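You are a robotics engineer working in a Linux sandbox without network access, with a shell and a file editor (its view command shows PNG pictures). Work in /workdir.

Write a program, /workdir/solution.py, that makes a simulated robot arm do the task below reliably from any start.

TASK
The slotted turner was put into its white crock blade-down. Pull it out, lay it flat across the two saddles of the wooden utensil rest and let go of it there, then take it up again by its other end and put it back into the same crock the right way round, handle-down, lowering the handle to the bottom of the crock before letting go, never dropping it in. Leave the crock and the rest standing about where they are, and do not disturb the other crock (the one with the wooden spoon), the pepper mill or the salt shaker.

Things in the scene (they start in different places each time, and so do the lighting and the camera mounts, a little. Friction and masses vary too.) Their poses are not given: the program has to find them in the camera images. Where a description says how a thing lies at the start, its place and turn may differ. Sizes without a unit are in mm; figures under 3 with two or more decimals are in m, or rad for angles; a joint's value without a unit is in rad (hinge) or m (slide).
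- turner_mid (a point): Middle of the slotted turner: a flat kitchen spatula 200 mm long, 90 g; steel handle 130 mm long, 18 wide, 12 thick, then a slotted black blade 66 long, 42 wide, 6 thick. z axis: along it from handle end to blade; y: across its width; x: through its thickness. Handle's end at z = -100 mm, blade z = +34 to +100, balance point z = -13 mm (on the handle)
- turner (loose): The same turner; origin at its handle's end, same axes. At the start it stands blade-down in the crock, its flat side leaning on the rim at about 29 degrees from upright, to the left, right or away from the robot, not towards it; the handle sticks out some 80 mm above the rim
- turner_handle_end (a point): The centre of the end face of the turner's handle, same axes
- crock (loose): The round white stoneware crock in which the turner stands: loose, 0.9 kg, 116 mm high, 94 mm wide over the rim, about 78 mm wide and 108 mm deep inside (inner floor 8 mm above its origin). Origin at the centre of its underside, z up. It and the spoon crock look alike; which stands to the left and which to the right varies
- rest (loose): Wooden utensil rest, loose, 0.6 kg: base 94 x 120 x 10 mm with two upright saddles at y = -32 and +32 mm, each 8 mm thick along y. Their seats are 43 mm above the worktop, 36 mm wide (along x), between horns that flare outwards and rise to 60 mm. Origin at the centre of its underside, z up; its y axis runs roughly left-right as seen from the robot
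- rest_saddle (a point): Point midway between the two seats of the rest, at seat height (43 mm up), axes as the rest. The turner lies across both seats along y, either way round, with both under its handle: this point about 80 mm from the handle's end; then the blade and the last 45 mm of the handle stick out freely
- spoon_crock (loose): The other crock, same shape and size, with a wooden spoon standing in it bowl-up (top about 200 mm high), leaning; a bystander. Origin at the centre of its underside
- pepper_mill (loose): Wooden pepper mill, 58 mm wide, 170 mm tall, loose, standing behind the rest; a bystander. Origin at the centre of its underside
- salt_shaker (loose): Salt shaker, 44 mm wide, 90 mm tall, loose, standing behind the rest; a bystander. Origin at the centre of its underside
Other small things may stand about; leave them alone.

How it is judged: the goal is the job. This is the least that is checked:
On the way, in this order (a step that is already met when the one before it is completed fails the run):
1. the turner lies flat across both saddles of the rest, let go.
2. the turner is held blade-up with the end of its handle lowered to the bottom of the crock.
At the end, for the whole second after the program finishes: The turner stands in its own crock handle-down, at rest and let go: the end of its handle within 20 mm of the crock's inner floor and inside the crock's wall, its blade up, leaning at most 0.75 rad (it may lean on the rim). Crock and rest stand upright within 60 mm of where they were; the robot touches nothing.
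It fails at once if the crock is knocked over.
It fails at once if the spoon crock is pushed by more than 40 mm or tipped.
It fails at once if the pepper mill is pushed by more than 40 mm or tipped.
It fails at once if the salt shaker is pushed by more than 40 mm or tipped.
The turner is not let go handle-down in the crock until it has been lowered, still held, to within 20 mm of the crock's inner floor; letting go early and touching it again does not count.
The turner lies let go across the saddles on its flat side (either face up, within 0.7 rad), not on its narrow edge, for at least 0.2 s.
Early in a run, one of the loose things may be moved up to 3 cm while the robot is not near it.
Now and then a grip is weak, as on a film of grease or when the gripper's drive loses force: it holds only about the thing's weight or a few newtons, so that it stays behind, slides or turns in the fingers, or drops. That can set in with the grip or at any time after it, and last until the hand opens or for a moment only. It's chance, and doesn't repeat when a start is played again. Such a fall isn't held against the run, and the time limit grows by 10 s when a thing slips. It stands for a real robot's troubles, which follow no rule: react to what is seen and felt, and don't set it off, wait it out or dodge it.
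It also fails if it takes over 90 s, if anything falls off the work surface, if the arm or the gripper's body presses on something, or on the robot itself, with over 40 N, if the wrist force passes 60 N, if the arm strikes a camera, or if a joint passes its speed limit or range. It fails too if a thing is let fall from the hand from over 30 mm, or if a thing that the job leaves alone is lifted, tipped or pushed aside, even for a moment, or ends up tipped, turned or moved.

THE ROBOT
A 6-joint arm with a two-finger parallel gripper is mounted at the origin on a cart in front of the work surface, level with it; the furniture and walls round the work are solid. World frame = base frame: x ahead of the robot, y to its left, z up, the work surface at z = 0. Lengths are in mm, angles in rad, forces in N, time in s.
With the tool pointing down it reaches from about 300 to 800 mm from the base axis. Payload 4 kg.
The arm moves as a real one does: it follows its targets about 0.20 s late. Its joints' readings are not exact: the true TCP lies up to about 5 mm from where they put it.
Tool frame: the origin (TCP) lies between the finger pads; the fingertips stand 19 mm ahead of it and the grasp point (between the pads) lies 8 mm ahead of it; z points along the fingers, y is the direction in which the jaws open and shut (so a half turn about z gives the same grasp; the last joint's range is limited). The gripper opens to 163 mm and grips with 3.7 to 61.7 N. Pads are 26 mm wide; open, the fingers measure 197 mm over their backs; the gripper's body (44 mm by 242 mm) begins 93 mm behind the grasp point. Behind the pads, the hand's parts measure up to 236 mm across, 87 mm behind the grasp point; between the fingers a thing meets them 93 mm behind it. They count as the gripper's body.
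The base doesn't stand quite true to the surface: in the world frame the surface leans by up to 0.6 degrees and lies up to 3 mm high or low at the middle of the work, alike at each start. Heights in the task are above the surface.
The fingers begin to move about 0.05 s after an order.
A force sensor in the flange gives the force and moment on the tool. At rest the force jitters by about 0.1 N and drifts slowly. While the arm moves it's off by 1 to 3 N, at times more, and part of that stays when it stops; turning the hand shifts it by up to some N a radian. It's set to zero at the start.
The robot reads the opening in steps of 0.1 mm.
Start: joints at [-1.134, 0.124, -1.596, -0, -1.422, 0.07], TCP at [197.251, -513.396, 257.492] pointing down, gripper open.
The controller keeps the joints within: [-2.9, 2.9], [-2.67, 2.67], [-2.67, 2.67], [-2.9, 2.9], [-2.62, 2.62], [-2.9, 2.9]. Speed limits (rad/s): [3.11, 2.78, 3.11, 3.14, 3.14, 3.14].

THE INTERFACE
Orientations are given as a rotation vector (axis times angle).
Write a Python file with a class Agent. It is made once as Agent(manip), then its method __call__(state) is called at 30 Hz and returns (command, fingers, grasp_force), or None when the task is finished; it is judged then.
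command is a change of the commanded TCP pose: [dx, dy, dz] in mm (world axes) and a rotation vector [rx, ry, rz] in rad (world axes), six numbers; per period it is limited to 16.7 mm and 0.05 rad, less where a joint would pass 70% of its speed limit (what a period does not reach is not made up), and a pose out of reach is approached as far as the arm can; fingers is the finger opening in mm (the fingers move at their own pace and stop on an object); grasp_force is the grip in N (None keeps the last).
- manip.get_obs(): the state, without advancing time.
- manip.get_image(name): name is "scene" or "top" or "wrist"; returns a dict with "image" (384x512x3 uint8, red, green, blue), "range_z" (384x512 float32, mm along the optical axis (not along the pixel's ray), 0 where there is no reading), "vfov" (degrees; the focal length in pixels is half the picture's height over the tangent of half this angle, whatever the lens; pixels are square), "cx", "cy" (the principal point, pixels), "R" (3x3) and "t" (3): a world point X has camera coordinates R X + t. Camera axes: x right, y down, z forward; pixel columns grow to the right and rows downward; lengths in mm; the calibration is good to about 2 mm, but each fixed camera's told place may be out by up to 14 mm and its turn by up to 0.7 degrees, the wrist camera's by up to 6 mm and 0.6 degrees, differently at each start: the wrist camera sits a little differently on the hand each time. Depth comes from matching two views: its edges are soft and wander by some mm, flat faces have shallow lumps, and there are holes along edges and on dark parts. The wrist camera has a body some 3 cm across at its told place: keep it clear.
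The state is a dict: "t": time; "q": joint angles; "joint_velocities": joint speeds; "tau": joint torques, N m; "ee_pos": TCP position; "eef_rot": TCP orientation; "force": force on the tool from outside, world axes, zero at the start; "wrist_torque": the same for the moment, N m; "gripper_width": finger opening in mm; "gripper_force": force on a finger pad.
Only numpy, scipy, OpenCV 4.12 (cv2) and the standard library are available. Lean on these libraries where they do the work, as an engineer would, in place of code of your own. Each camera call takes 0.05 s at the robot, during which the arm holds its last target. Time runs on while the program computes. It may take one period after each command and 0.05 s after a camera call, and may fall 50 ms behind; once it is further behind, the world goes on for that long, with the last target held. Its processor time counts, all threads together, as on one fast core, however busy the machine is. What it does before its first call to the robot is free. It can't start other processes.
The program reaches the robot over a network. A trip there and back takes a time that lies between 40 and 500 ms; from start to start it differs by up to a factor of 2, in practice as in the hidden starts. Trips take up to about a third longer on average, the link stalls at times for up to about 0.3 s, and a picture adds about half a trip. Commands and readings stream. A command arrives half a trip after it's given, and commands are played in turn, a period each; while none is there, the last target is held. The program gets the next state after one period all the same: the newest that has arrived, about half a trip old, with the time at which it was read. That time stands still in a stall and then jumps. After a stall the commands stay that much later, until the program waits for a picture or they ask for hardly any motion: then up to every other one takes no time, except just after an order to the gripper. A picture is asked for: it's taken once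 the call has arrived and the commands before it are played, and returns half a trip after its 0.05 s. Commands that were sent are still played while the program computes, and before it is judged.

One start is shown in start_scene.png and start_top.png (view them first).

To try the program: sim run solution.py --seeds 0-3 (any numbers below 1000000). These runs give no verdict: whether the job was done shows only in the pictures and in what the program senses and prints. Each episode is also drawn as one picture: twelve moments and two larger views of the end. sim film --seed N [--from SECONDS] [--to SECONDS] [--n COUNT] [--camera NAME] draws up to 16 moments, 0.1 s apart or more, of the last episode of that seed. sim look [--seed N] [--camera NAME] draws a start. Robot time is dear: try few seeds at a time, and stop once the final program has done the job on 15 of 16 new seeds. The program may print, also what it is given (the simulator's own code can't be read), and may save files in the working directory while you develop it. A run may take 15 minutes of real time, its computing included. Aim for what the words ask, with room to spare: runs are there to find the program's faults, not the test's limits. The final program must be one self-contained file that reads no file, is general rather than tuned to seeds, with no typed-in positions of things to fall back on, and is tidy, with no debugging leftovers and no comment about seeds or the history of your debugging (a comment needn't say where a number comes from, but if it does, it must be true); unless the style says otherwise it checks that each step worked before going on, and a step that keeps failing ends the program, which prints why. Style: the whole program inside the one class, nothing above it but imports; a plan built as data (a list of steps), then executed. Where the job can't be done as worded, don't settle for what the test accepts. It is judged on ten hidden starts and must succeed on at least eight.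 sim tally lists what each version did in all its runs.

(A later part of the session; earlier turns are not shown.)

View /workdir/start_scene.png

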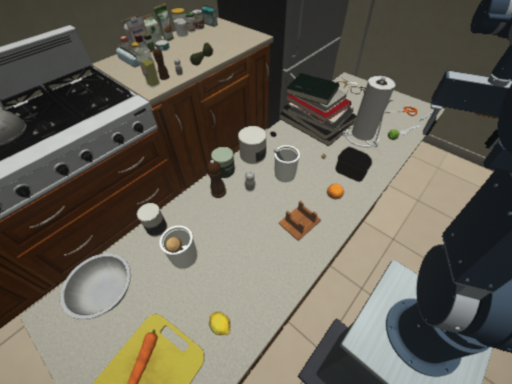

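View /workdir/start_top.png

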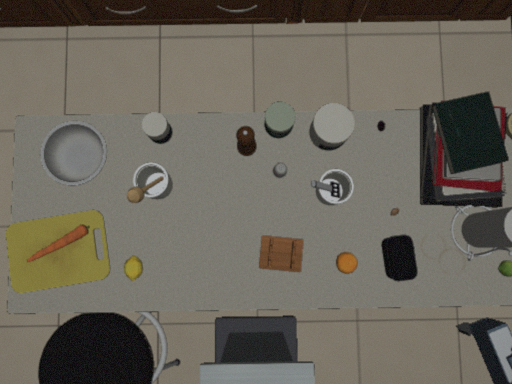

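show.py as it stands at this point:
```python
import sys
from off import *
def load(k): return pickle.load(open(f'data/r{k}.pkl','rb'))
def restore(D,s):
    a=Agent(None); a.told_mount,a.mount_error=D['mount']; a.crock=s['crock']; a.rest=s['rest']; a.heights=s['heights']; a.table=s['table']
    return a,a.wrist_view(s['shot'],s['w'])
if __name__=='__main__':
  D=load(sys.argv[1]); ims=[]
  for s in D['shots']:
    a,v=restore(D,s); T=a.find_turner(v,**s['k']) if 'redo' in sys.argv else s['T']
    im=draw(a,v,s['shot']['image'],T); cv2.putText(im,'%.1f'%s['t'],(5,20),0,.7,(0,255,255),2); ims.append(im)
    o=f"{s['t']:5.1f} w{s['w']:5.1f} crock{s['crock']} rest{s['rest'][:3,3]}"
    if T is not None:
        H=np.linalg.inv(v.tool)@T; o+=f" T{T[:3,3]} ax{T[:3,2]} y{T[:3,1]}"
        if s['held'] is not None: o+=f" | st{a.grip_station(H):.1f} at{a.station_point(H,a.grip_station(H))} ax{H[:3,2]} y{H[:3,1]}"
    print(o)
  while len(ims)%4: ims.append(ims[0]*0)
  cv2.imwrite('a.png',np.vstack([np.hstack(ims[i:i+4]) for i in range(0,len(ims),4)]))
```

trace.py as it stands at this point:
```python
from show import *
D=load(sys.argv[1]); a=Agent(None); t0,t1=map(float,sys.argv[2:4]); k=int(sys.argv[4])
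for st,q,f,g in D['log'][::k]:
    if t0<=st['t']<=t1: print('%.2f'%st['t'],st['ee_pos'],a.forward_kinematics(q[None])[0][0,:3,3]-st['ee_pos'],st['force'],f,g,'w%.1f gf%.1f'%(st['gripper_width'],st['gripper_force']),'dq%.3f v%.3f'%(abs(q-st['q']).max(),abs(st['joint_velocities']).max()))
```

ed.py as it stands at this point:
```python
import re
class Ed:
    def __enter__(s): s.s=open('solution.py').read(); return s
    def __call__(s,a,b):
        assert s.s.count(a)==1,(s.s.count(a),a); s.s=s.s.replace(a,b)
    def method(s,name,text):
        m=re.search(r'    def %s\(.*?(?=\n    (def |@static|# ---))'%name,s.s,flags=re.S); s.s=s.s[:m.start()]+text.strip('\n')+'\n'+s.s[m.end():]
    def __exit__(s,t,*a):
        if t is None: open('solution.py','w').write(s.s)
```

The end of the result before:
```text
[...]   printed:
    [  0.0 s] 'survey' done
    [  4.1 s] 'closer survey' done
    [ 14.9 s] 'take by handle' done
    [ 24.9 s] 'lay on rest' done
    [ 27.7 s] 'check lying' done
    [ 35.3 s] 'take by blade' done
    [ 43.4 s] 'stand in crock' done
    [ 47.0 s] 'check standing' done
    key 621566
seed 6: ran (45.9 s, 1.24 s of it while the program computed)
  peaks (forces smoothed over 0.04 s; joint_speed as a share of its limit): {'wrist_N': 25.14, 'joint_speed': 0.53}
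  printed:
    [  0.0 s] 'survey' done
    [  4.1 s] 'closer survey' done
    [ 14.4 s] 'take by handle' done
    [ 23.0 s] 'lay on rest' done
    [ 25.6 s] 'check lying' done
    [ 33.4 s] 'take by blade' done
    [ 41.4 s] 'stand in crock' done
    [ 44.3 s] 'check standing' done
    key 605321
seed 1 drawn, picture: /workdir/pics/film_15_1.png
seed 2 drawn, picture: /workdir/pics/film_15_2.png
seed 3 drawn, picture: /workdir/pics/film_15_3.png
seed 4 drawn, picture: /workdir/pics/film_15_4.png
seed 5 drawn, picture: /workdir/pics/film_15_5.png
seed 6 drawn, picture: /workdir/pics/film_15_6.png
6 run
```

```bash
cd /workdir; python3 show.py 590410 | cut -c1-260; cp a.png b.png; python3 show.py 630444 | cut -c1-260; cat > forces.py <<'E'
from show import *
for k in sys.argv[1:]:
    D=load(k); t=np.array([l[0]['t'] for l in D['log']]); F=np.array([l[0]['force'] for l in D['log']])
    d=np.linalg.norm(F[15:]-F[:-15],axis=1); out=[]; last=-9
    for i in np.flatnonzero(d>5):
        if t[i+15]-last>1.5: out.append('%.1fs:%.0fN'%(t[i+15],d[i:i+30].max())); last=t[i+15]
    gf=[round(l[0]['t'],1) for l in D['log'] if l[2]==0 and 10<l[0]['gripper_width']<43 and 0<l[0]['gripper_force']<.4*l[3]]
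    print(k,out,'weak',gf[:3],gf[-1:])
E
python3 forces.py 590410 621578 611333 630444 621566 605321; python3 trace.py 611333 20.5 23.2 2;
```

View /workdir/b.png

```text
  5.5 w 52.0 crock[ 607.31 -291.44   -0.16] rest[504.3   -0.21   0.1 ] T[ 610.51 -218.82  185.77] ax[-0.03 -0.49 -0.87] y[-1.    0.08 -0.  ]
  8.1 w 52.0 crock[ 607.54 -294.41   -0.67] rest[504.3   -0.21   0.1 ] T[ 610.99 -221.09  182.7 ] ax[-0.04 -0.49 -0.87] y[-1.    0.09 -0.01]
 11.7 w 17.8 crock[ 607.8  -293.7    -0.68] rest[504.3   -0.21   0.1 ] T[ 610.47 -216.61  205.58] ax[-0.03 -0.49 -0.87] y[-1.    0.09 -0.01] | st16.9 at[-1.79  1.23  3.12] ax[ 0.87 -0.01  0.5 ] y[ 0.01  1.   -0.  ]
 14.8 w 17.8 crock[ 607.8  -293.7    -0.68] rest[504.7    0.36  -0.  ] T[523.7   76.27 259.1 ] ax[-0.18 -0.73 -0.66] y[-0.97  0.24 -0.01] | st16.5 at[-1.73  2.    3.04] ax[ 0.87 -0.01  0.5 ] y[ 0.01  1.   -0.  ]
 17.0 w 17.8 crock[ 607.8  -293.7    -0.68] rest[504.69   0.31  -0.25] T[526.47  80.76  86.34] ax[-0.25 -0.97 -0.  ] y[-0.97  0.25  0.  ] | st18.2 at[-1.71  1.91  3.  ] ax[ 0.86 -0.01  0.5 ] y[ 0.02  1.   -0.  ]
 23.2 w 52.0 crock[ 607.8  -293.7    -0.68] rest[504.14   0.74   0.01] T[525.55  76.74  48.9 ] ax[-0.26 -0.97 -0.  ] y[-0.97  0.26  0.01]
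 26.1 w 74.0 crock[ 607.8  -293.7    -0.68] rest[502.68   0.19  -0.77] T[523.44  75.13  47.91] ax[-0.26 -0.97  0.  ] y[-0.97  0.26 -0.  ]
 29.7 w 41.5 crock[ 607.8  -293.7    -0.68] rest[502.72   0.43  -0.55] T[523.64  76.71  70.94] ax[-0.25 -0.97  0.01] y[-0.97  0.25  0.  ] | st171.4 at[-1.97  2.53  2.5 ] ax[-0.78  0.01 -0.63] y[-0.01 -1.   -0.01]
 32.9 w 41.5 crock[ 603.2  -293.51   -0.06] rest[502.72   0.43  -0.55] T[ 599.82 -281.32  145.28] ax[ 0.17 -0.2   0.97] y[-0.71 -0.7  -0.02] | st170.4 at[-1.92  1.74  2.39] ax[-0.78 -0.   -0.63] y[ 0.01 -1.   -0.  ]
 37.1 w 41.8 crock[ 603.39 -291.65   -0.3 ] rest[502.72   0.43  -0.55] T[ 591.85 -284.3    11.28] ax[ 0.2  -0.18  0.96] y[-0.7  -0.71  0.01] | st171.3 at[-1.9   2.52  2.48] ax[-0.79  0.01 -0.62] y[-0.   -1.   -0.01]
 41.9 w 74.0 crock[ 606.87 -291.81   -0.16] rest[502.72   0.43  -0.55] T[ 636.84 -318.4   126.9 ] ax[-0.4   0.34 -0.85] y[ 0.66  0.75 -0.01]
 43.4 w 52.0 crock[ 607.09 -291.68   -0.23] rest[502.72   0.43  -0.55] T[ 583.76 -273.3    10.97] ax[ 0.38 -0.34  0.86] y[0.64 0.77 0.02]
 45.1 w 52.0 crock[ 607.13 -292.21   -0.14] rest[502.72   0.43  -0.55] T[ 582.98 -274.25   11.83] ax[ 0.39 -0.33  0.86] y[0.65 0.76 0.  ]
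 46.1 w 52.0 crock[ 607.24 -292.34   -0.17] rest[502.72   0.43  -0.55] T[ 582.93 -274.41   11.1 ] ax[ 0.39 -0.33  0.86] y[0.65 0.76 0.  ]
 47.1 w 52.0 crock[ 607.06 -292.2    -0.16] rest[502.72   0.43  -0.55] T[ 582.4  -275.24   11.58] ax[ 0.4  -0.32  0.86] y[ 0.64  0.77 -0.  ]
  5.5 w 52.0 crock[645.84 204.67  -0.21] rest[494.45  -6.15  -0.18] T[654.64 132.29 186.25] ax[-0.05  0.49 -0.87] y[-0.99 -0.15 -0.03]
  8.1 w 52.0 crock[642.91 205.35  -0.52] rest[493.24  -1.54   1.2 ] T[657.31 133.25 183.31] ax[-0.09  0.48 -0.87] y[-0.99 -0.15  0.02]
 11.7 w 17.6 crock[643.13 204.23  -0.56] rest[495.03  -9.24   1.35] T[659.1  129.2  205.97] ax[-0.09  0.48 -0.87] y[-0.99 -0.16  0.02] | st16.2 at[-1.37  1.15  2.38] ax[ 0.87 -0.    0.5 ] y[-0.01 -1.    0.  ]
 14.7 w 17.6 crock[643.13 204.23  -0.56] rest[493.16  -7.75  -0.36] T[517.12 -87.37 260.75] ax[-0.2   0.72 -0.66] y[-0.96 -0.27  0.  ] | st18.0 at[-1.29  1.43  2.25] ax[ 0.87 -0.01  0.5 ] y[-0.01 -1.    0.01]
 16.6 w 17.6 crock[643.13 204.23  -0.56] rest[494.    -6.74  -0.64] T[515.07 -85.53  85.94] ax[-0.26  0.96 -0.  ] y[-0.96 -0.26  0.01] | st16.5 at[-1.29  1.11  2.22] ax[ 0.86 -0.    0.5 ] y[-0. -1. -0.]
 22.8 w 52.0 crock[643.13 204.23  -0.56] rest[495.03  -6.22  -0.19] T[514.97 -84.23  48.56] ax[-0.26  0.96  0.  ] y[0.96 0.26 0.02]
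 25.5 w 74.0 crock[643.13 204.23  -0.56] rest[495.24  -6.03  -0.52] T[515.82 -83.65  47.78] ax[-0.27  0.96  0.01] y[ 0.96  0.27 -0.  ]
 29.2 w 41.5 crock[643.13 204.23  -0.56] rest[496.14  -6.04  -0.52] T[519.04 -84.41  71.26] ax[-0.3   0.95  0.01] y[ 0.95  0.3  -0.01] | st170.1 at[-1.65  3.1   3.06] ax[-0.86  0.04 -0.5 ] y[-0.04 -1.   -0.01]
 32.3 w 41.5 crock[647.28 200.12   0.31] rest[496.14  -6.04  -0.52] T[630.99 195.22 145.03] ax[0.2  0.17 0.96] y[ 0.7  -0.72 -0.02] | st169.1 at[-1.68  1.82  2.97] ax[-0.87  0.01 -0.5 ] y[-0.01 -1.   -0.01]
 36.8 w 41.8 crock[645.35 200.28  -0.39] rest[496.14  -6.04  -0.52] T[638.18 188.64  12.6 ] ax[0.18 0.2  0.96] y[ 0.71 -0.71  0.01] | st168.2 at[-1.63  2.81  3.05] ax[-0.87  0.03 -0.49] y[-0.02 -1.   -0.02]
 41.3 w 74.0 crock[645.97 204.48  -0.22] rest[496.14  -6.04  -0.52] T[675.66 233.13 129.5 ] ax[-0.38 -0.35 -0.86] y[-0.67  0.75 -0.01]
 42.7 w 52.0 crock[645.76 205.08  -0.27] rest[496.14  -6.04  -0.52] T[626.25 182.83  11.89] ax[0.37 0.36 0.86] y[-0.68  0.74 -0.01]
 44.2 w 52.0 crock[646.37 204.68  -0.21] rest[496.14  -6.04  -0.52] T[626.09 182.89  11.46] ax[0.37 0.35 0.86] y[-0.69  0.72  0.01]
 45.3 w 52.0 crock[646.43 204.53  -0.2 ] rest[496.14  -6.04  -0.52] T[626.77 182.34  11.31] ax[0.34 0.38 0.86] y[-0.71  0.71 -0.03]
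 46.3 w 52.0 crock[646.4  204.57  -0.22] rest[496.14  -6.04  -0.52] T[626.42 182.69  11.37] ax[0.36 0.36 0.86] y[-0.69  0.73 -0.01]
590410 ['19.1s:19N', '36.8s:11N'] weak [] []
621578 ['20.4s:22N', '39.0s:12N'] weak [] []
611333 ['22.4s:27N', '40.9s:14N'] weak [] []
630444 ['18.8s:21N', '36.4s:15N'] weak [] []
621566 ['23.5s:24N', '41.8s:12N'] weak [] []
605321 ['21.7s:27N', '39.8s:13N'] weak [12.1] [12.1]
20.52 [441.42 -19.85  87.68] [  1.29   0.73 -15.99] [-1.94 -0.91 -1.18] 0.0 48.0 w17.6 gf48.0 dq0.031 v0.022
20.60 [441.85 -19.97  86.24] [  0.89   0.86 -15.02] [-1.61 -1.31 -1.02] 0.0 48.0 w17.6 gf48.0 dq0.029 v0.064
20.68 [442.29 -20.09  82.95] [  0.45   0.98 -14.28] [-1.94 -1.39 -0.89] 0.0 48.0 w17.6 gf48.0 dq0.027 v0.114
20.73 [442.36 -20.11  79.53] [  0.38   1.   -14.61] [-2.4  -1.53 -1.25] 0.0 48.0 w17.6 gf48.0 dq0.027 v0.126
20.80 [442.14 -20.03  75.9 ] [  0.6    0.92 -14.73] [-1.48 -1.29 -2.17] 0.0 48.0 w17.6 gf48.0 dq0.029 v0.100
20.88 [442.2  -20.03  72.98] [  0.54   0.91 -15.3 ] [-1.24 -0.8  -1.4 ] 0.0 48.0 w17.6 gf48.0 dq0.030 v0.065
20.93 [442.58 -20.12  71.08] [  0.16   1.01 -14.61] [-0.93 -1.2  -1.  ] 0.0 48.0 w17.6 gf48.0 dq0.028 v0.074
21.01 [443.   -20.23  68.3 ] [ -0.26   1.12 -11.82] [-1.21 -0.94 -1.58] 0.0 48.0 w17.6 gf48.0 dq0.022 v0.086
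21.07 [443.08 -20.23  65.24] [-0.34  1.11 -8.77] [-1.86 -1.27 -1.36] 0.0 48.0 w17.6 gf48.0 dq0.017 v0.088
21.13 [442.89 -20.15  62.5 ] [-0.15  1.03 -6.03] [-1.4  -1.1  -1.42] 0.0 48.0 w17.6 gf48.0 dq0.012 v0.081
21.21 [442.53 -20.01  59.72] [ 0.21  0.9  -3.25] [-1.16 -1.29 -1.81] 0.0 48.0 w17.6 gf48.0 dq0.008 v0.054
21.25 [442.43 -19.97  58.73] [ 0.31  0.86 -2.26] [-1.66 -1.65 -1.47] 0.0 48.0 w17.6 gf48.0 dq0.007 v0.037
21.33 [442.55 -20.01  57.85] [ 0.19  0.9  -1.52] [-1.54 -1.52 -1.39] 0.0 48.0 w17.6 gf48.0 dq0.005 v0.015
21.41 [442.8  -20.08  57.73] [-0.06  0.97 -1.99] [-1.17 -1.72 -1.37] 0.0 48.0 w17.6 gf48.0 dq0.005 v0.008
21.48 [442.92 -20.12  57.69] [-0.19  1.01 -2.54] [-1.4  -1.36 -1.18] 0.0 48.0 w17.6 gf48.0 dq0.006 v0.005
21.53 [442.99 -20.13  57.67] [-0.25  1.01 -3.11] [-1.44 -1.63 -1.38] 0.0 48.0 w17.6 gf48.0 dq0.007 v0.005
21.60 [443.09 -20.01  57.6 ] [-0.36  0.89 -3.62] [-1.64 -1.41 -1.2 ] 0.0 48.0 w17.6 gf48.0 dq0.007 v0.007
21.68 [443.15 -19.86  57.27] [-0.41  0.74 -3.88] [-1.61 -1.5  -1.15] 0.0 48.0 w17.6 gf48.0 dq0.008 v0.011
21.73 [443.17 -19.78  56.92] [-0.43  0.67 -4.12] [-1.14 -1.43 -0.81] 0.0 48.0 w17.6 gf48.0 dq0.008 v0.016
21.80 [443.15 -19.7   56.27] [-0.41  0.59 -4.06] [-1.23 -1.54 -1.16] 0.0 48.0 w17.6 gf48.0 dq0.008 v0.018
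21.87 [443.1  -19.65  55.63] [-0.36  0.54 -4.  ] [-1.23 -1.42 -1.18] 0.0 48.0 w17.6 gf48.0 dq0.008 v0.019
21.93 [442.95 -19.58  55.02] [-0.21  0.47 -3.98] [-1.45 -1.21 -1.12] 0.0 48.0 w17.6 gf48.0 dq0.009 v0.017
22.01 [442.83 -19.53  54.22] [-0.1   0.41 -3.77] [-1.24 -1.24 -1.24] 0.0 48.0 w17.6 gf48.0 dq0.008 v0.018
22.07 [442.84 -19.52  53.72] [-0.1   0.41 -3.86] [-1.21 -0.96 -1.63] 0.0 48.0 w17.6 gf48.0 dq0.008 v0.017
22.14 [442.88 -19.53  53.1 ] [-0.15  0.42 -3.83] [-1.47 -1.58 -1.68] 0.0 48.0 w17.6 gf48.0 dq0.008 v0.017
22.19 [442.92 -19.54  52.69] [-0.18  0.43 -4.  ] [-1.46 -1.3  -1.31] 0.0 48.0 w17.6 gf48.0 dq0.009 v0.016
22.27 [442.92 -19.53  51.96] [-0.19  0.42 -3.87] [-1.41 -1.28 -1.42] 0.0 48.0 w17.6 gf48.0 dq0.008 v0.018
22.32 [442.93 -19.53  51.52] [-0.19  0.41 -4.01] [-1.33 -0.78 -1.13] 0.0 48.0 w17.6 gf48.0 dq0.009 v0.017
22.40 [442.94 -19.36  51.1 ] [-0.19  0.23 -3.62] [-1.78 -2.57  6.8 ] 0.0 48.0 w17.6 gf48.0 dq0.008 v0.015
22.48 [442.98 -19.13  50.86] [-0.1  -0.15 -1.01] [-1.92 -3.82 13.59] 0.0 48.0 w17.6 gf48.0 dq0.003 v0.010
22.53 [443.02 -18.99  50.73] [-0.08 -0.37  0.37] [-1.86 -5.3  18.18] 0.0 48.0 w17.6 gf48.0 dq0.001 v0.011
22.60 [443.08 -18.85  50.57] [-0.14 -0.51  0.53] [-2.24 -6.55 23.85] 52.0 48.0 w17.6 gf48.0 dq0.002 v0.009
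22.68 [443.08 -18.78  50.48] [-0.14 -0.58  0.62] [-2.35 -7.22 24.17] 52.0 48.0 w17.6 gf48.0 dq0.002 v0.002
22.74 [443.08 -18.79  50.48] [-0.14 -0.57  0.62] [-1.83 -7.02 24.41] 52.0 48.0 w17.6 gf48.0 dq0.002 v0.001
22.80 [442.97 -18.77  50.29] [-0.03 -0.59  0.81] [-0.13 -1.64  0.76] 52.0 48.0 w23.2 gf0.0 dq0.002 v0.001
22.87 [442.86 -18.73  50.22] [ 0.08 -0.63  0.88] [-1.33 -1.02 -0.7 ] 52.0 48.0 w34.3 gf0.0 dq0.002 v0.009
22.94 [442.83 -18.72  50.2 ] [ 0.11 -0.64  0.9 ] [-1.43 -0.92 -0.47] 52.0 48.0 w47.2 gf0.0 dq0.002 v0.002
23.00 [442.81 -18.71  50.21] [ 0.13 -0.65  0.89] [-1.21 -1.37 -0.73] 52.0 48.0 w50.5 gf0.0 dq0.002 v0.010
23.07 [442.5  -18.52  50.34] [ 0.44 -1.17  1.33] [-0.96 -0.87 -0.72] 52.0 48.0 w51.7 gf0.0 dq0.003 v0.015
23.13 [442.33 -18.42  50.4 ] [ 0.62 -3.09  4.4 ] [-1.2  -1.15 -0.72] 52.0 48.0 w52.0 gf0.0 dq0.007 v0.008
23.20 [442.19 -18.35  50.43] [ 0.78 -6.88 10.74] [-0.9  -1.01 -0.83] 52.0 48.0 w52.0 gf0.0 dq0.022 v0.006
```

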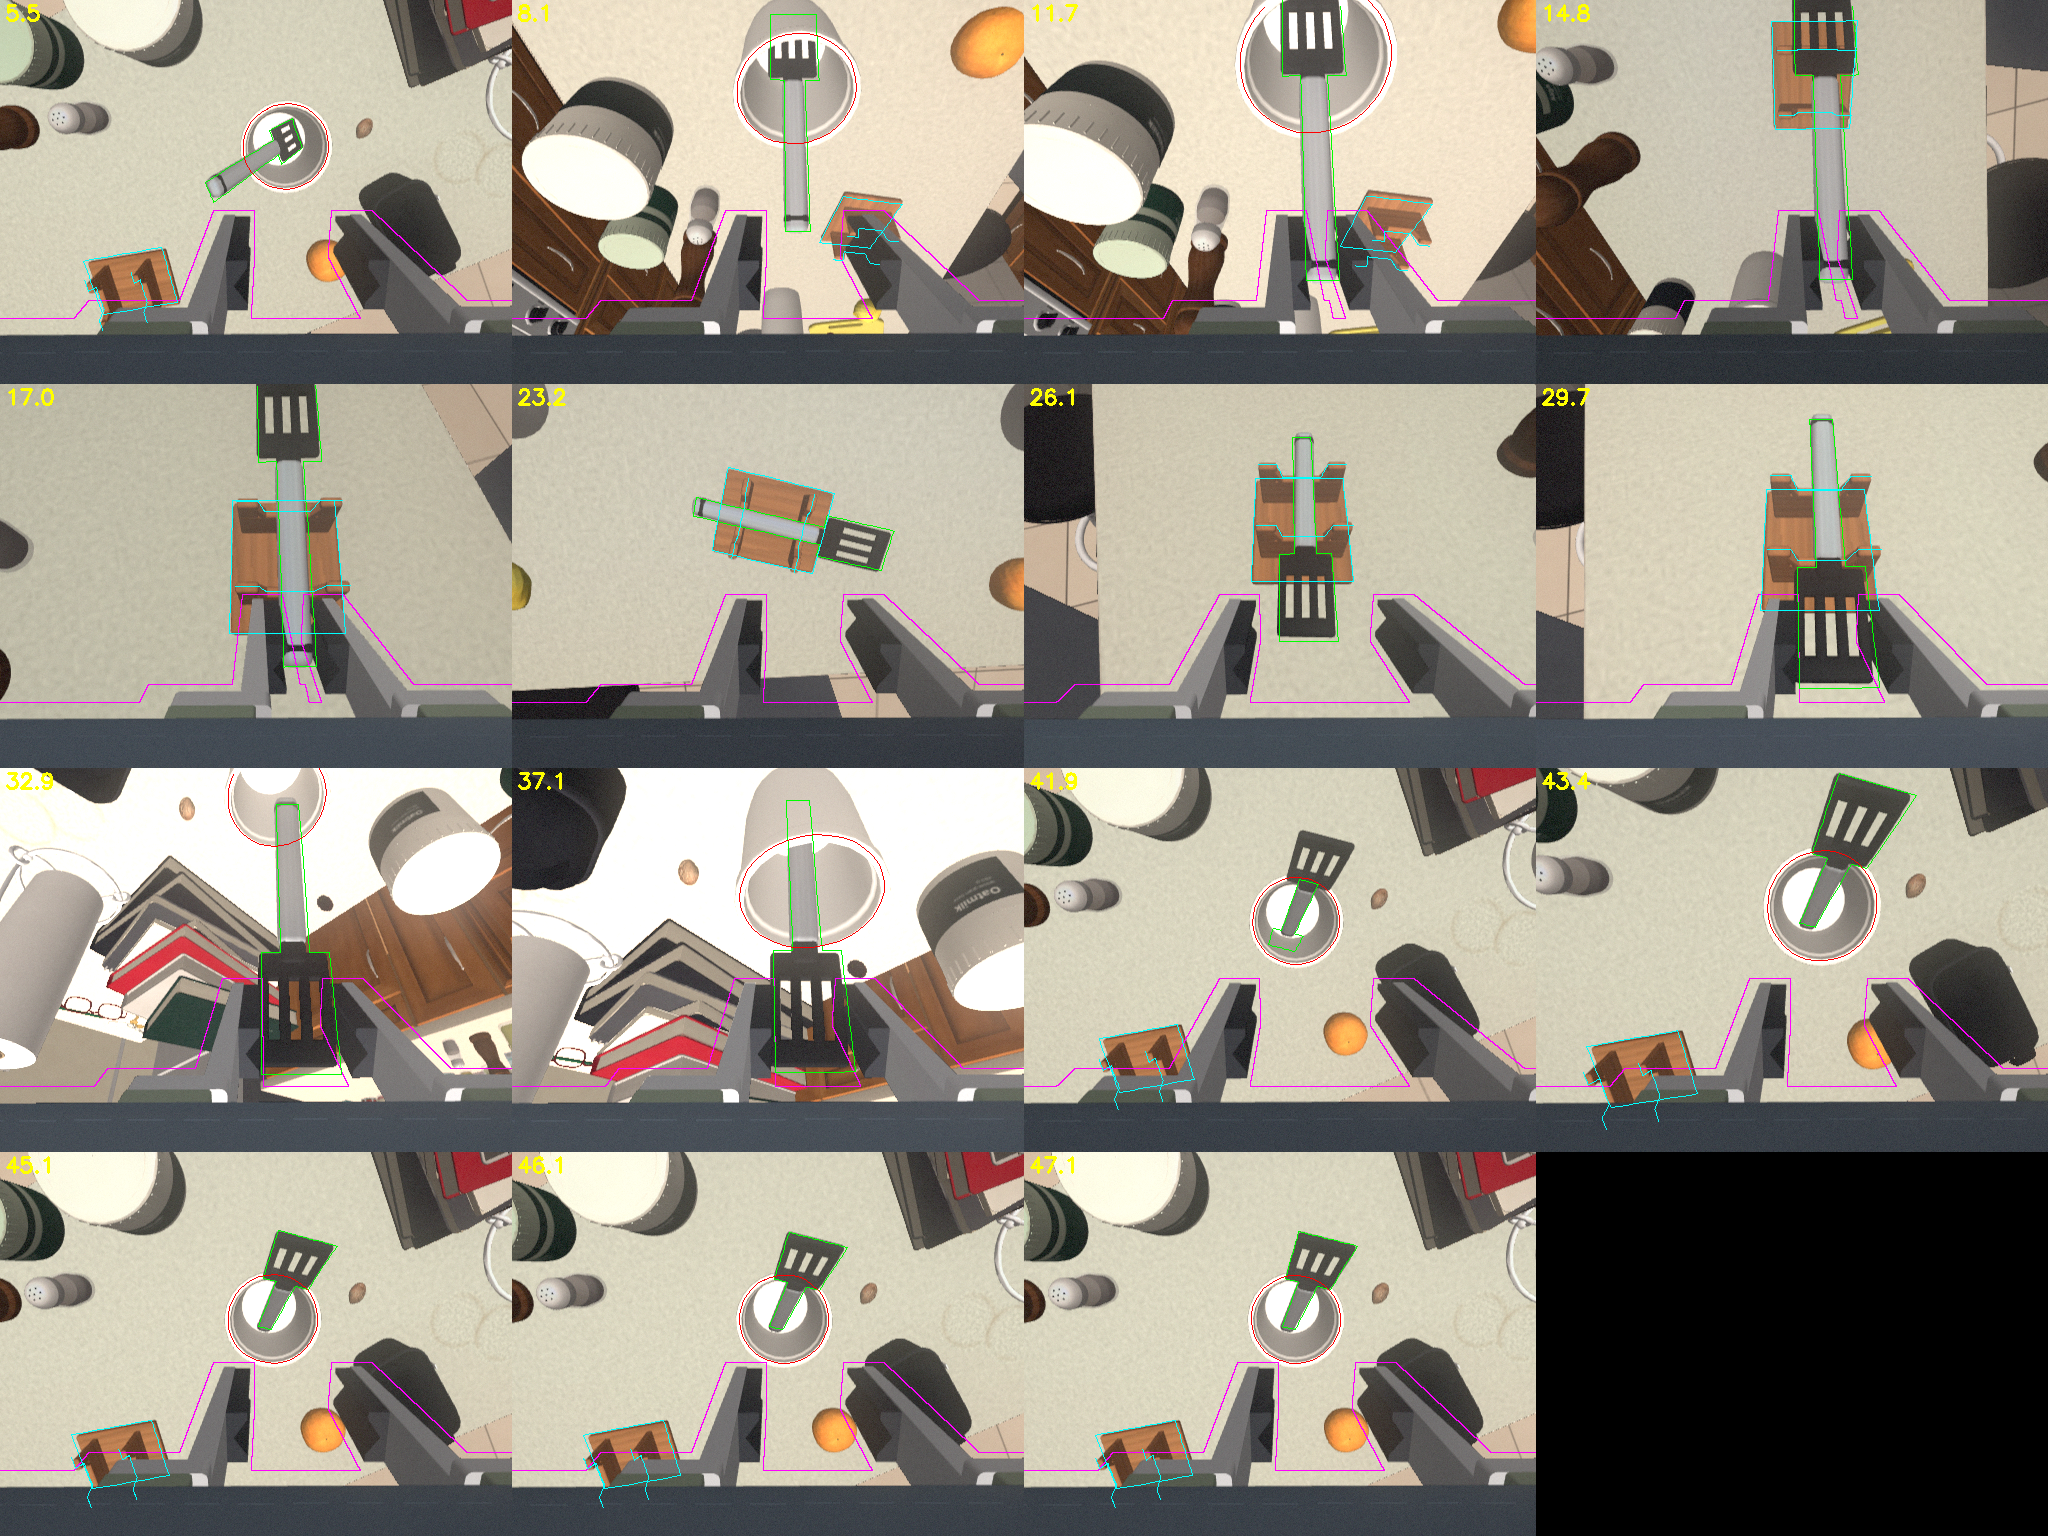

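```bash
cd /workdir; python3 - <<'E'
from ed import *
with Ed() as r:
    r("brightness = np.median(view.value[self.project(view, handle)[:2]])","brightness = np.percentile(view.value[self.project(view, handle)[:2]], 85)")
    r("for share in (0.5, 0.72):","for share in (0.4, 0.55, 0.7):")
    r("""        blade = ((visible * (2.0 * black - 1 - off_plane))[:5].mean(axis=0)
""","""        shiny = read & ~black & (np.abs(gap) < tolerance) & (view.height[pixel] > 4.5)
        blade = ((visible * (2.0 * black + shiny - 1 - off_plane))[:5].mean(axis=0)
""")
    r("""            if anchor is not None:
                score -=""","""            lowest = np.minimum(self.height_of(origins), self.height_of(origins + way * self.LENGTH * axis))
            score -= 5 * np.maximum(-3 - lowest, 0)
            if anchor is not None:
                score -=""")
    r("""            other &= self.turner_distance(points, turner) > 30
""","""            other &= self.turner_distance(points, turner) > 15
            self.heights[self.turner_distance(self.cell_tops(), turner) < 10] = 0
""")
    r("""self.shifted(tool, 5 * self.UP), 60)
        yield from self.straight(self.shifted(tool, -5 * self.UP), 9,""","""self.shifted(tool, 3.5 * self.UP), 60)
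        yield from self.straight(self.shifted(tool, -4 * self.UP), 5,""")
    r("self.shifted(tool, 8 * self.UP), 80, guard=8.0","self.shifted(tool, 6 * self.UP), 80, guard=8.0")
    r("self.shifted(tool, -8 * self.UP), 10, guard=3.0","self.shifted(tool, -8 * self.UP), 8, guard=3.0")
E
cat > reg.py <<'E'
from show import *
import glob
for f in sorted(glob.glob('data/r*.pkl')) if len(sys.argv)<2 else ['data/r%s.pkl'%k for k in sys.argv[1:]]:
    D=pickle.load(open(f,'rb')); o=[]
    for s in D['shots']:
        a,v=restore(D,s); sc=[]; mo=a.match_outline
        def spy(*x): r=mo(*x); sc.append(r); return r
        a.match_outline=spy; T=a.find_turner(v,**s['k']); sc.sort(key=lambda r:-r[0])
        other=[r[0] for r in sc if r[1][:3,2]@sc[0][1][:3,2]<.9 or np.linalg.norm(r[1][:3,3]-sc[0][1][:3,3])>30]
        x='%d/%d'%(sc[0][0] if sc else 0,max(other+[0]))
        if (T is None)!=(s['T'] is None): x+='!!NONE' if T is None else '!!NEW'
        elif T is not None:
            d=np.linalg.norm(T[:3,3]-s['T'][:3,3]); r=np.arccos(min(1,abs(T[:3,1]@s['T'][:3,1])))
            if d>3.5 or r>.1: x+='!(%.0fmm,%.2f)'%(d,r)
        o.append(x)
    print(f[6:-4],*o)
E
python3 reg.py; python3 trace.py 605321 11.9 12.6 1; for k in 611333 621566 605321; do python3 show.py $k | head -5| cut -c1-250; done
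```

```text
590410 168/34 145/0 160/0 159/0 159/0 171/0 174/0 155/0 173/0 117/0 164/0!(134mm,0.03) 165/0 158/1 158/0 163/1
605321 172/0 147/0 151/0 150/0 149/0 171/0 170/0 157/0 155/0 104/0 167/0
611333 165/72 146/0 152/0 151/0 152/0 167/0 173/0 148/0!(4mm,0.03) 150/3 103/0 163/0
621566 166/0 137/0 127/0 126/0 127/0 172/0 174/0 161/0 163/8 121/29 156/0
621578 172/22!(4mm,0.02) 143/0 160/0 161/0 155/0 171/12 175/0 158/0 164/0 120/8 163/0
630444 171/23 147/0 151/0 153/0 151/0 172/0 168/0 161/0 165/0 102/0 163/0!(138mm,0.02) 160/42 166/0 159/0 163/0
634527 174/13 131/0 132/0!(4mm,0.01) 133/0 134/0 170/5 174/0!(4mm,0.02) 156/11 159/0 116/0 154/12
11.93 [649.85 237.07 171.05] [-0.23  0.27 -1.28] [ 0.03 -5.26  1.67] 0.0 48.0 w45.4 gf0.0 dq0.004 v0.004
11.97 [649.84 237.04 170.91] [-0.22  0.3  -1.13] [-0.37 -4.84  1.6 ] 0.0 48.0 w36.8 gf0.0 dq0.004 v0.002
12.01 [649.84 237.03 170.85] [-0.22  0.31 -1.08] [-0.46 -5.    1.66] 0.0 48.0 w30.6 gf0.0 dq0.004 v0.004
12.04 [649.83 236.98 170.78] [-0.22  0.36 -1.  ] [-0.29 -4.74  1.73] 0.0 48.0 w24.2 gf0.0 dq0.004 v0.003
12.07 [649.84 236.99 170.74] [-0.22  0.34 -0.96] [-0.8  -5.    1.45] 0.0 48.0 w17.9 gf9.1 dq0.004 v0.056
12.11 [649.87 236.98 170.74] [-0.25  0.36 -0.96] [-0.36 -4.77  1.93] 0.0 48.0 w17.6 gf48.0 dq0.004 v0.001
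12.13 [649.88 236.97 170.73] [-0.26  0.37 -0.95] [-0.19 -4.88  2.  ] 0.0 48.0 w17.6 gf48.0 dq0.004 v0.002
12.16 [649.87 236.98 170.74] [-0.25  0.36 -0.97] [-0.42 -4.89  1.93] 0.0 48.0 w17.6 gf48.0 dq0.004 v0.001
12.18 [649.87 236.98 170.74] [-0.22  0.34 -0.74] [-0.38 -4.83  2.07] 0.0 48.0 w17.6 gf48.0 dq0.004 v0.001
12.22 [649.87 236.96 170.73] [-0.06  0.28  0.18] [-0.33 -4.83  2.05] 0.0 48.0 w17.6 gf48.0 dq0.002 v0.001
12.22 [649.87 236.96 170.73] [0.26 0.14 2.  ] [-0.33 -4.83  2.05] 0.0 48.0 w17.6 gf48.0 dq0.003 v0.001
12.22 [649.87 236.96 170.73] [ 0.69 -0.06  4.5 ] [-0.33 -4.83  2.05] 0.0 48.0 w17.6 gf48.0 dq0.007 v0.001
12.22 [649.87 236.96 170.73] [ 1.16 -0.28  7.23] [-0.33 -4.83  2.05] 0.0 48.0 w17.6 gf48.0 dq0.011 v0.001
12.22 [649.87 236.96 170.73] [ 1.64 -0.49  9.96] [-0.33 -4.83  2.05] 0.0 48.0 w17.6 gf48.0 dq0.015 v0.001
12.39 [649.88 236.96 170.73] [ 2.1  -0.71 12.69] [-0.49 -4.84  1.96] 0.0 48.0 w17.6 gf48.0 dq0.020 v0.002
12.43 [649.88 236.96 170.73] [ 2.58 -0.92 15.42] [-0.44 -4.74  2.02] 0.0 48.0 w17.6 gf48.0 dq0.024 v0.002
12.47 [649.88 236.96 170.74] [ 3.05 -1.14 18.14] [-0.45 -4.71  2.07] 0.0 48.0 w17.6 gf48.0 dq0.028 v0.001
12.48 [649.88 236.96 170.73] [ 3.48 -1.34 20.65] [-0.38 -4.79  2.  ] 0.0 48.0 w17.6 gf48.0 dq0.032 v0.002
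12.51 [649.88 236.96 170.75] [ 3.8  -1.49 22.45] [-0.41 -4.67  2.04] 0.0 48.0 w17.6 gf48.0 dq0.035 v0.001
12.56 [649.87 236.95 170.72] [ 3.96 -1.55 23.38] [-0.45 -4.74  1.87] 0.0 48.0 w17.6 gf48.0 dq0.037 v0.002
12.60 [649.92 236.94 170.77] [ 3.95 -1.56 23.57] [-1.23 -4.84  1.04] 0.0 48.0 w17.6 gf48.0 dq0.037 v0.006
  5.5 w 52.0 crock[ 618.45 -216.83   -0.44] rest[443.14  44.41   0.27] T[ 685.96 -191.01  185.21] ax[-0.45 -0.19 -0.87] y[-0.4   0.92  0.01]
  9.0 w 52.0 crock[ 616.75 -220.88   -0.72] rest[443.14  44.41   0.27] T[ 683.56 -189.7   183.36] ax[-0.45 -0.2  -0.87] y[-0.38  0.93 -0.02]
 12.8 w 17.6 crock[ 617.44 -220.4    -0.68] rest[443.14  44.41   0.27] T[ 687.14 -187.43  206.56] ax[-0.44 -0.2  -0.87] y[-0.38  0.92 -0.02] | st17.0 at[-1.5   1.05  2.59] ax[ 0.87 -0.    0.5 ] y[ 0.    1.   -0.01]
 18.2 w 17.6 crock[ 617.44 -220.4    -0.68] rest[441.62  45.89   0.01] T[445.49 -35.72 259.92] ax[-0.02  0.75 -0.66] y[ 1.    0.01 -0.01] | st16.7 at[-1.51  1.5   2.62] ax[ 0.87 -0.    0.5 ] y[0.   1.   0.01]
 20.2 w 17.6 crock[ 617.44 -220.4    -0.68] rest[442.98  46.42  -0.56] T[442.69 -35.99  85.46] ax[-0.01  1.    0.  ] y[1.   0.01 0.  ] | st16.5 at[-1.53  0.94  2.64] ax[0.87 0.   0.5 ] y[-0.01  1.    0.  ]
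  6.2 w 52.0 crock[ 575.12 -284.78   -1.07] rest[465.37  59.12  -1.18] T[ 627.36 -337.01  187.91] ax[-0.34  0.35 -0.87] y[0.68 0.73 0.02]
 10.1 w 52.0 crock[ 571.91 -283.82   -0.76] rest[465.37  59.12  -1.18] T[ 627.6  -332.24  183.29] ax[-0.36  0.33 -0.87] y[ 0.69  0.73 -0.02]
 14.0 w 17.6 crock[ 572.53 -284.46   -0.69] rest[465.37  59.12  -1.18] T[ 631.48 -334.63  206.96] ax[-0.37  0.33 -0.87] y[ 0.69  0.72 -0.02] | st17.8 at[-1.06  1.29  2.73] ax[ 0.93 -0.    0.36] y[-0.  1.  0.]
 19.3 w 17.6 crock[ 572.53 -284.46   -0.69] rest[464.77  60.12  -0.77] T[467.46 138.13 257.76] ax[-0.02 -0.84 -0.54] y[-1.    0.02  0.01] | st16.6 at[-1.08  0.86  2.75] ax[0.93 0.01 0.36] y[-0.01  1.   -0.  ]
 21.3 w 17.6 crock[ 572.53 -284.46   -0.69] rest[464.28  60.83  -0.34] T[467.52 142.26  85.09] ax[-0.02 -1.   -0.  ] y[-1.    0.02  0.  ] | st17.2 at[-1.07  0.92  2.73] ax[0.93 0.   0.36] y[-0.    1.   -0.01]
  6.1 w 52.0 crock[592.52 259.77   0.03] rest[527.58 -22.17  -0.3 ] T[660.77 232.05 187.03] ax[-0.46  0.18 -0.87] y[0.36 0.93 0.01]
  9.4 w 52.0 crock[590.17 257.5   -0.08] rest[527.58 -22.17  -0.3 ] T[660.22 233.33 184.63] ax[-0.46  0.17 -0.87] y[ 0.37  0.93 -0.01]
 13.5 w 17.6 crock[590.92 257.38  -0.19] rest[527.58 -22.17  -0.3 ] T[664.41 232.51 208.05] ax[-0.46  0.16 -0.87] y[ 0.36  0.93 -0.02] | st17.1 at[-1.33  1.39  2.32] ax[ 0.87 -0.01  0.5 ] y[0.01 1.   0.  ]
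 17.3 w 17.6 crock[590.92 257.38  -0.19] rest[526.83 -20.73  -0.41] T[494.36 -94.04 260.76] ax[ 0.32  0.68 -0.66] y[ 0.91 -0.42  0.  ] | st17.1 at[-1.32  1.42  2.29] ax[ 0.87 -0.01  0.5 ] y[ 0.01  1.   -0.01]
 19.4 w 17.6 crock[590.92 257.38  -0.19] rest[527.42 -20.76  -0.64] T[493.14 -95.12  84.55] ax[0.42 0.91 0.  ] y[ 0.91 -0.42 -0.01] | st16.7 at[-1.41  1.07  2.45] ax[ 0.87 -0.    0.5 ] y[ 0.  1. -0.]
```

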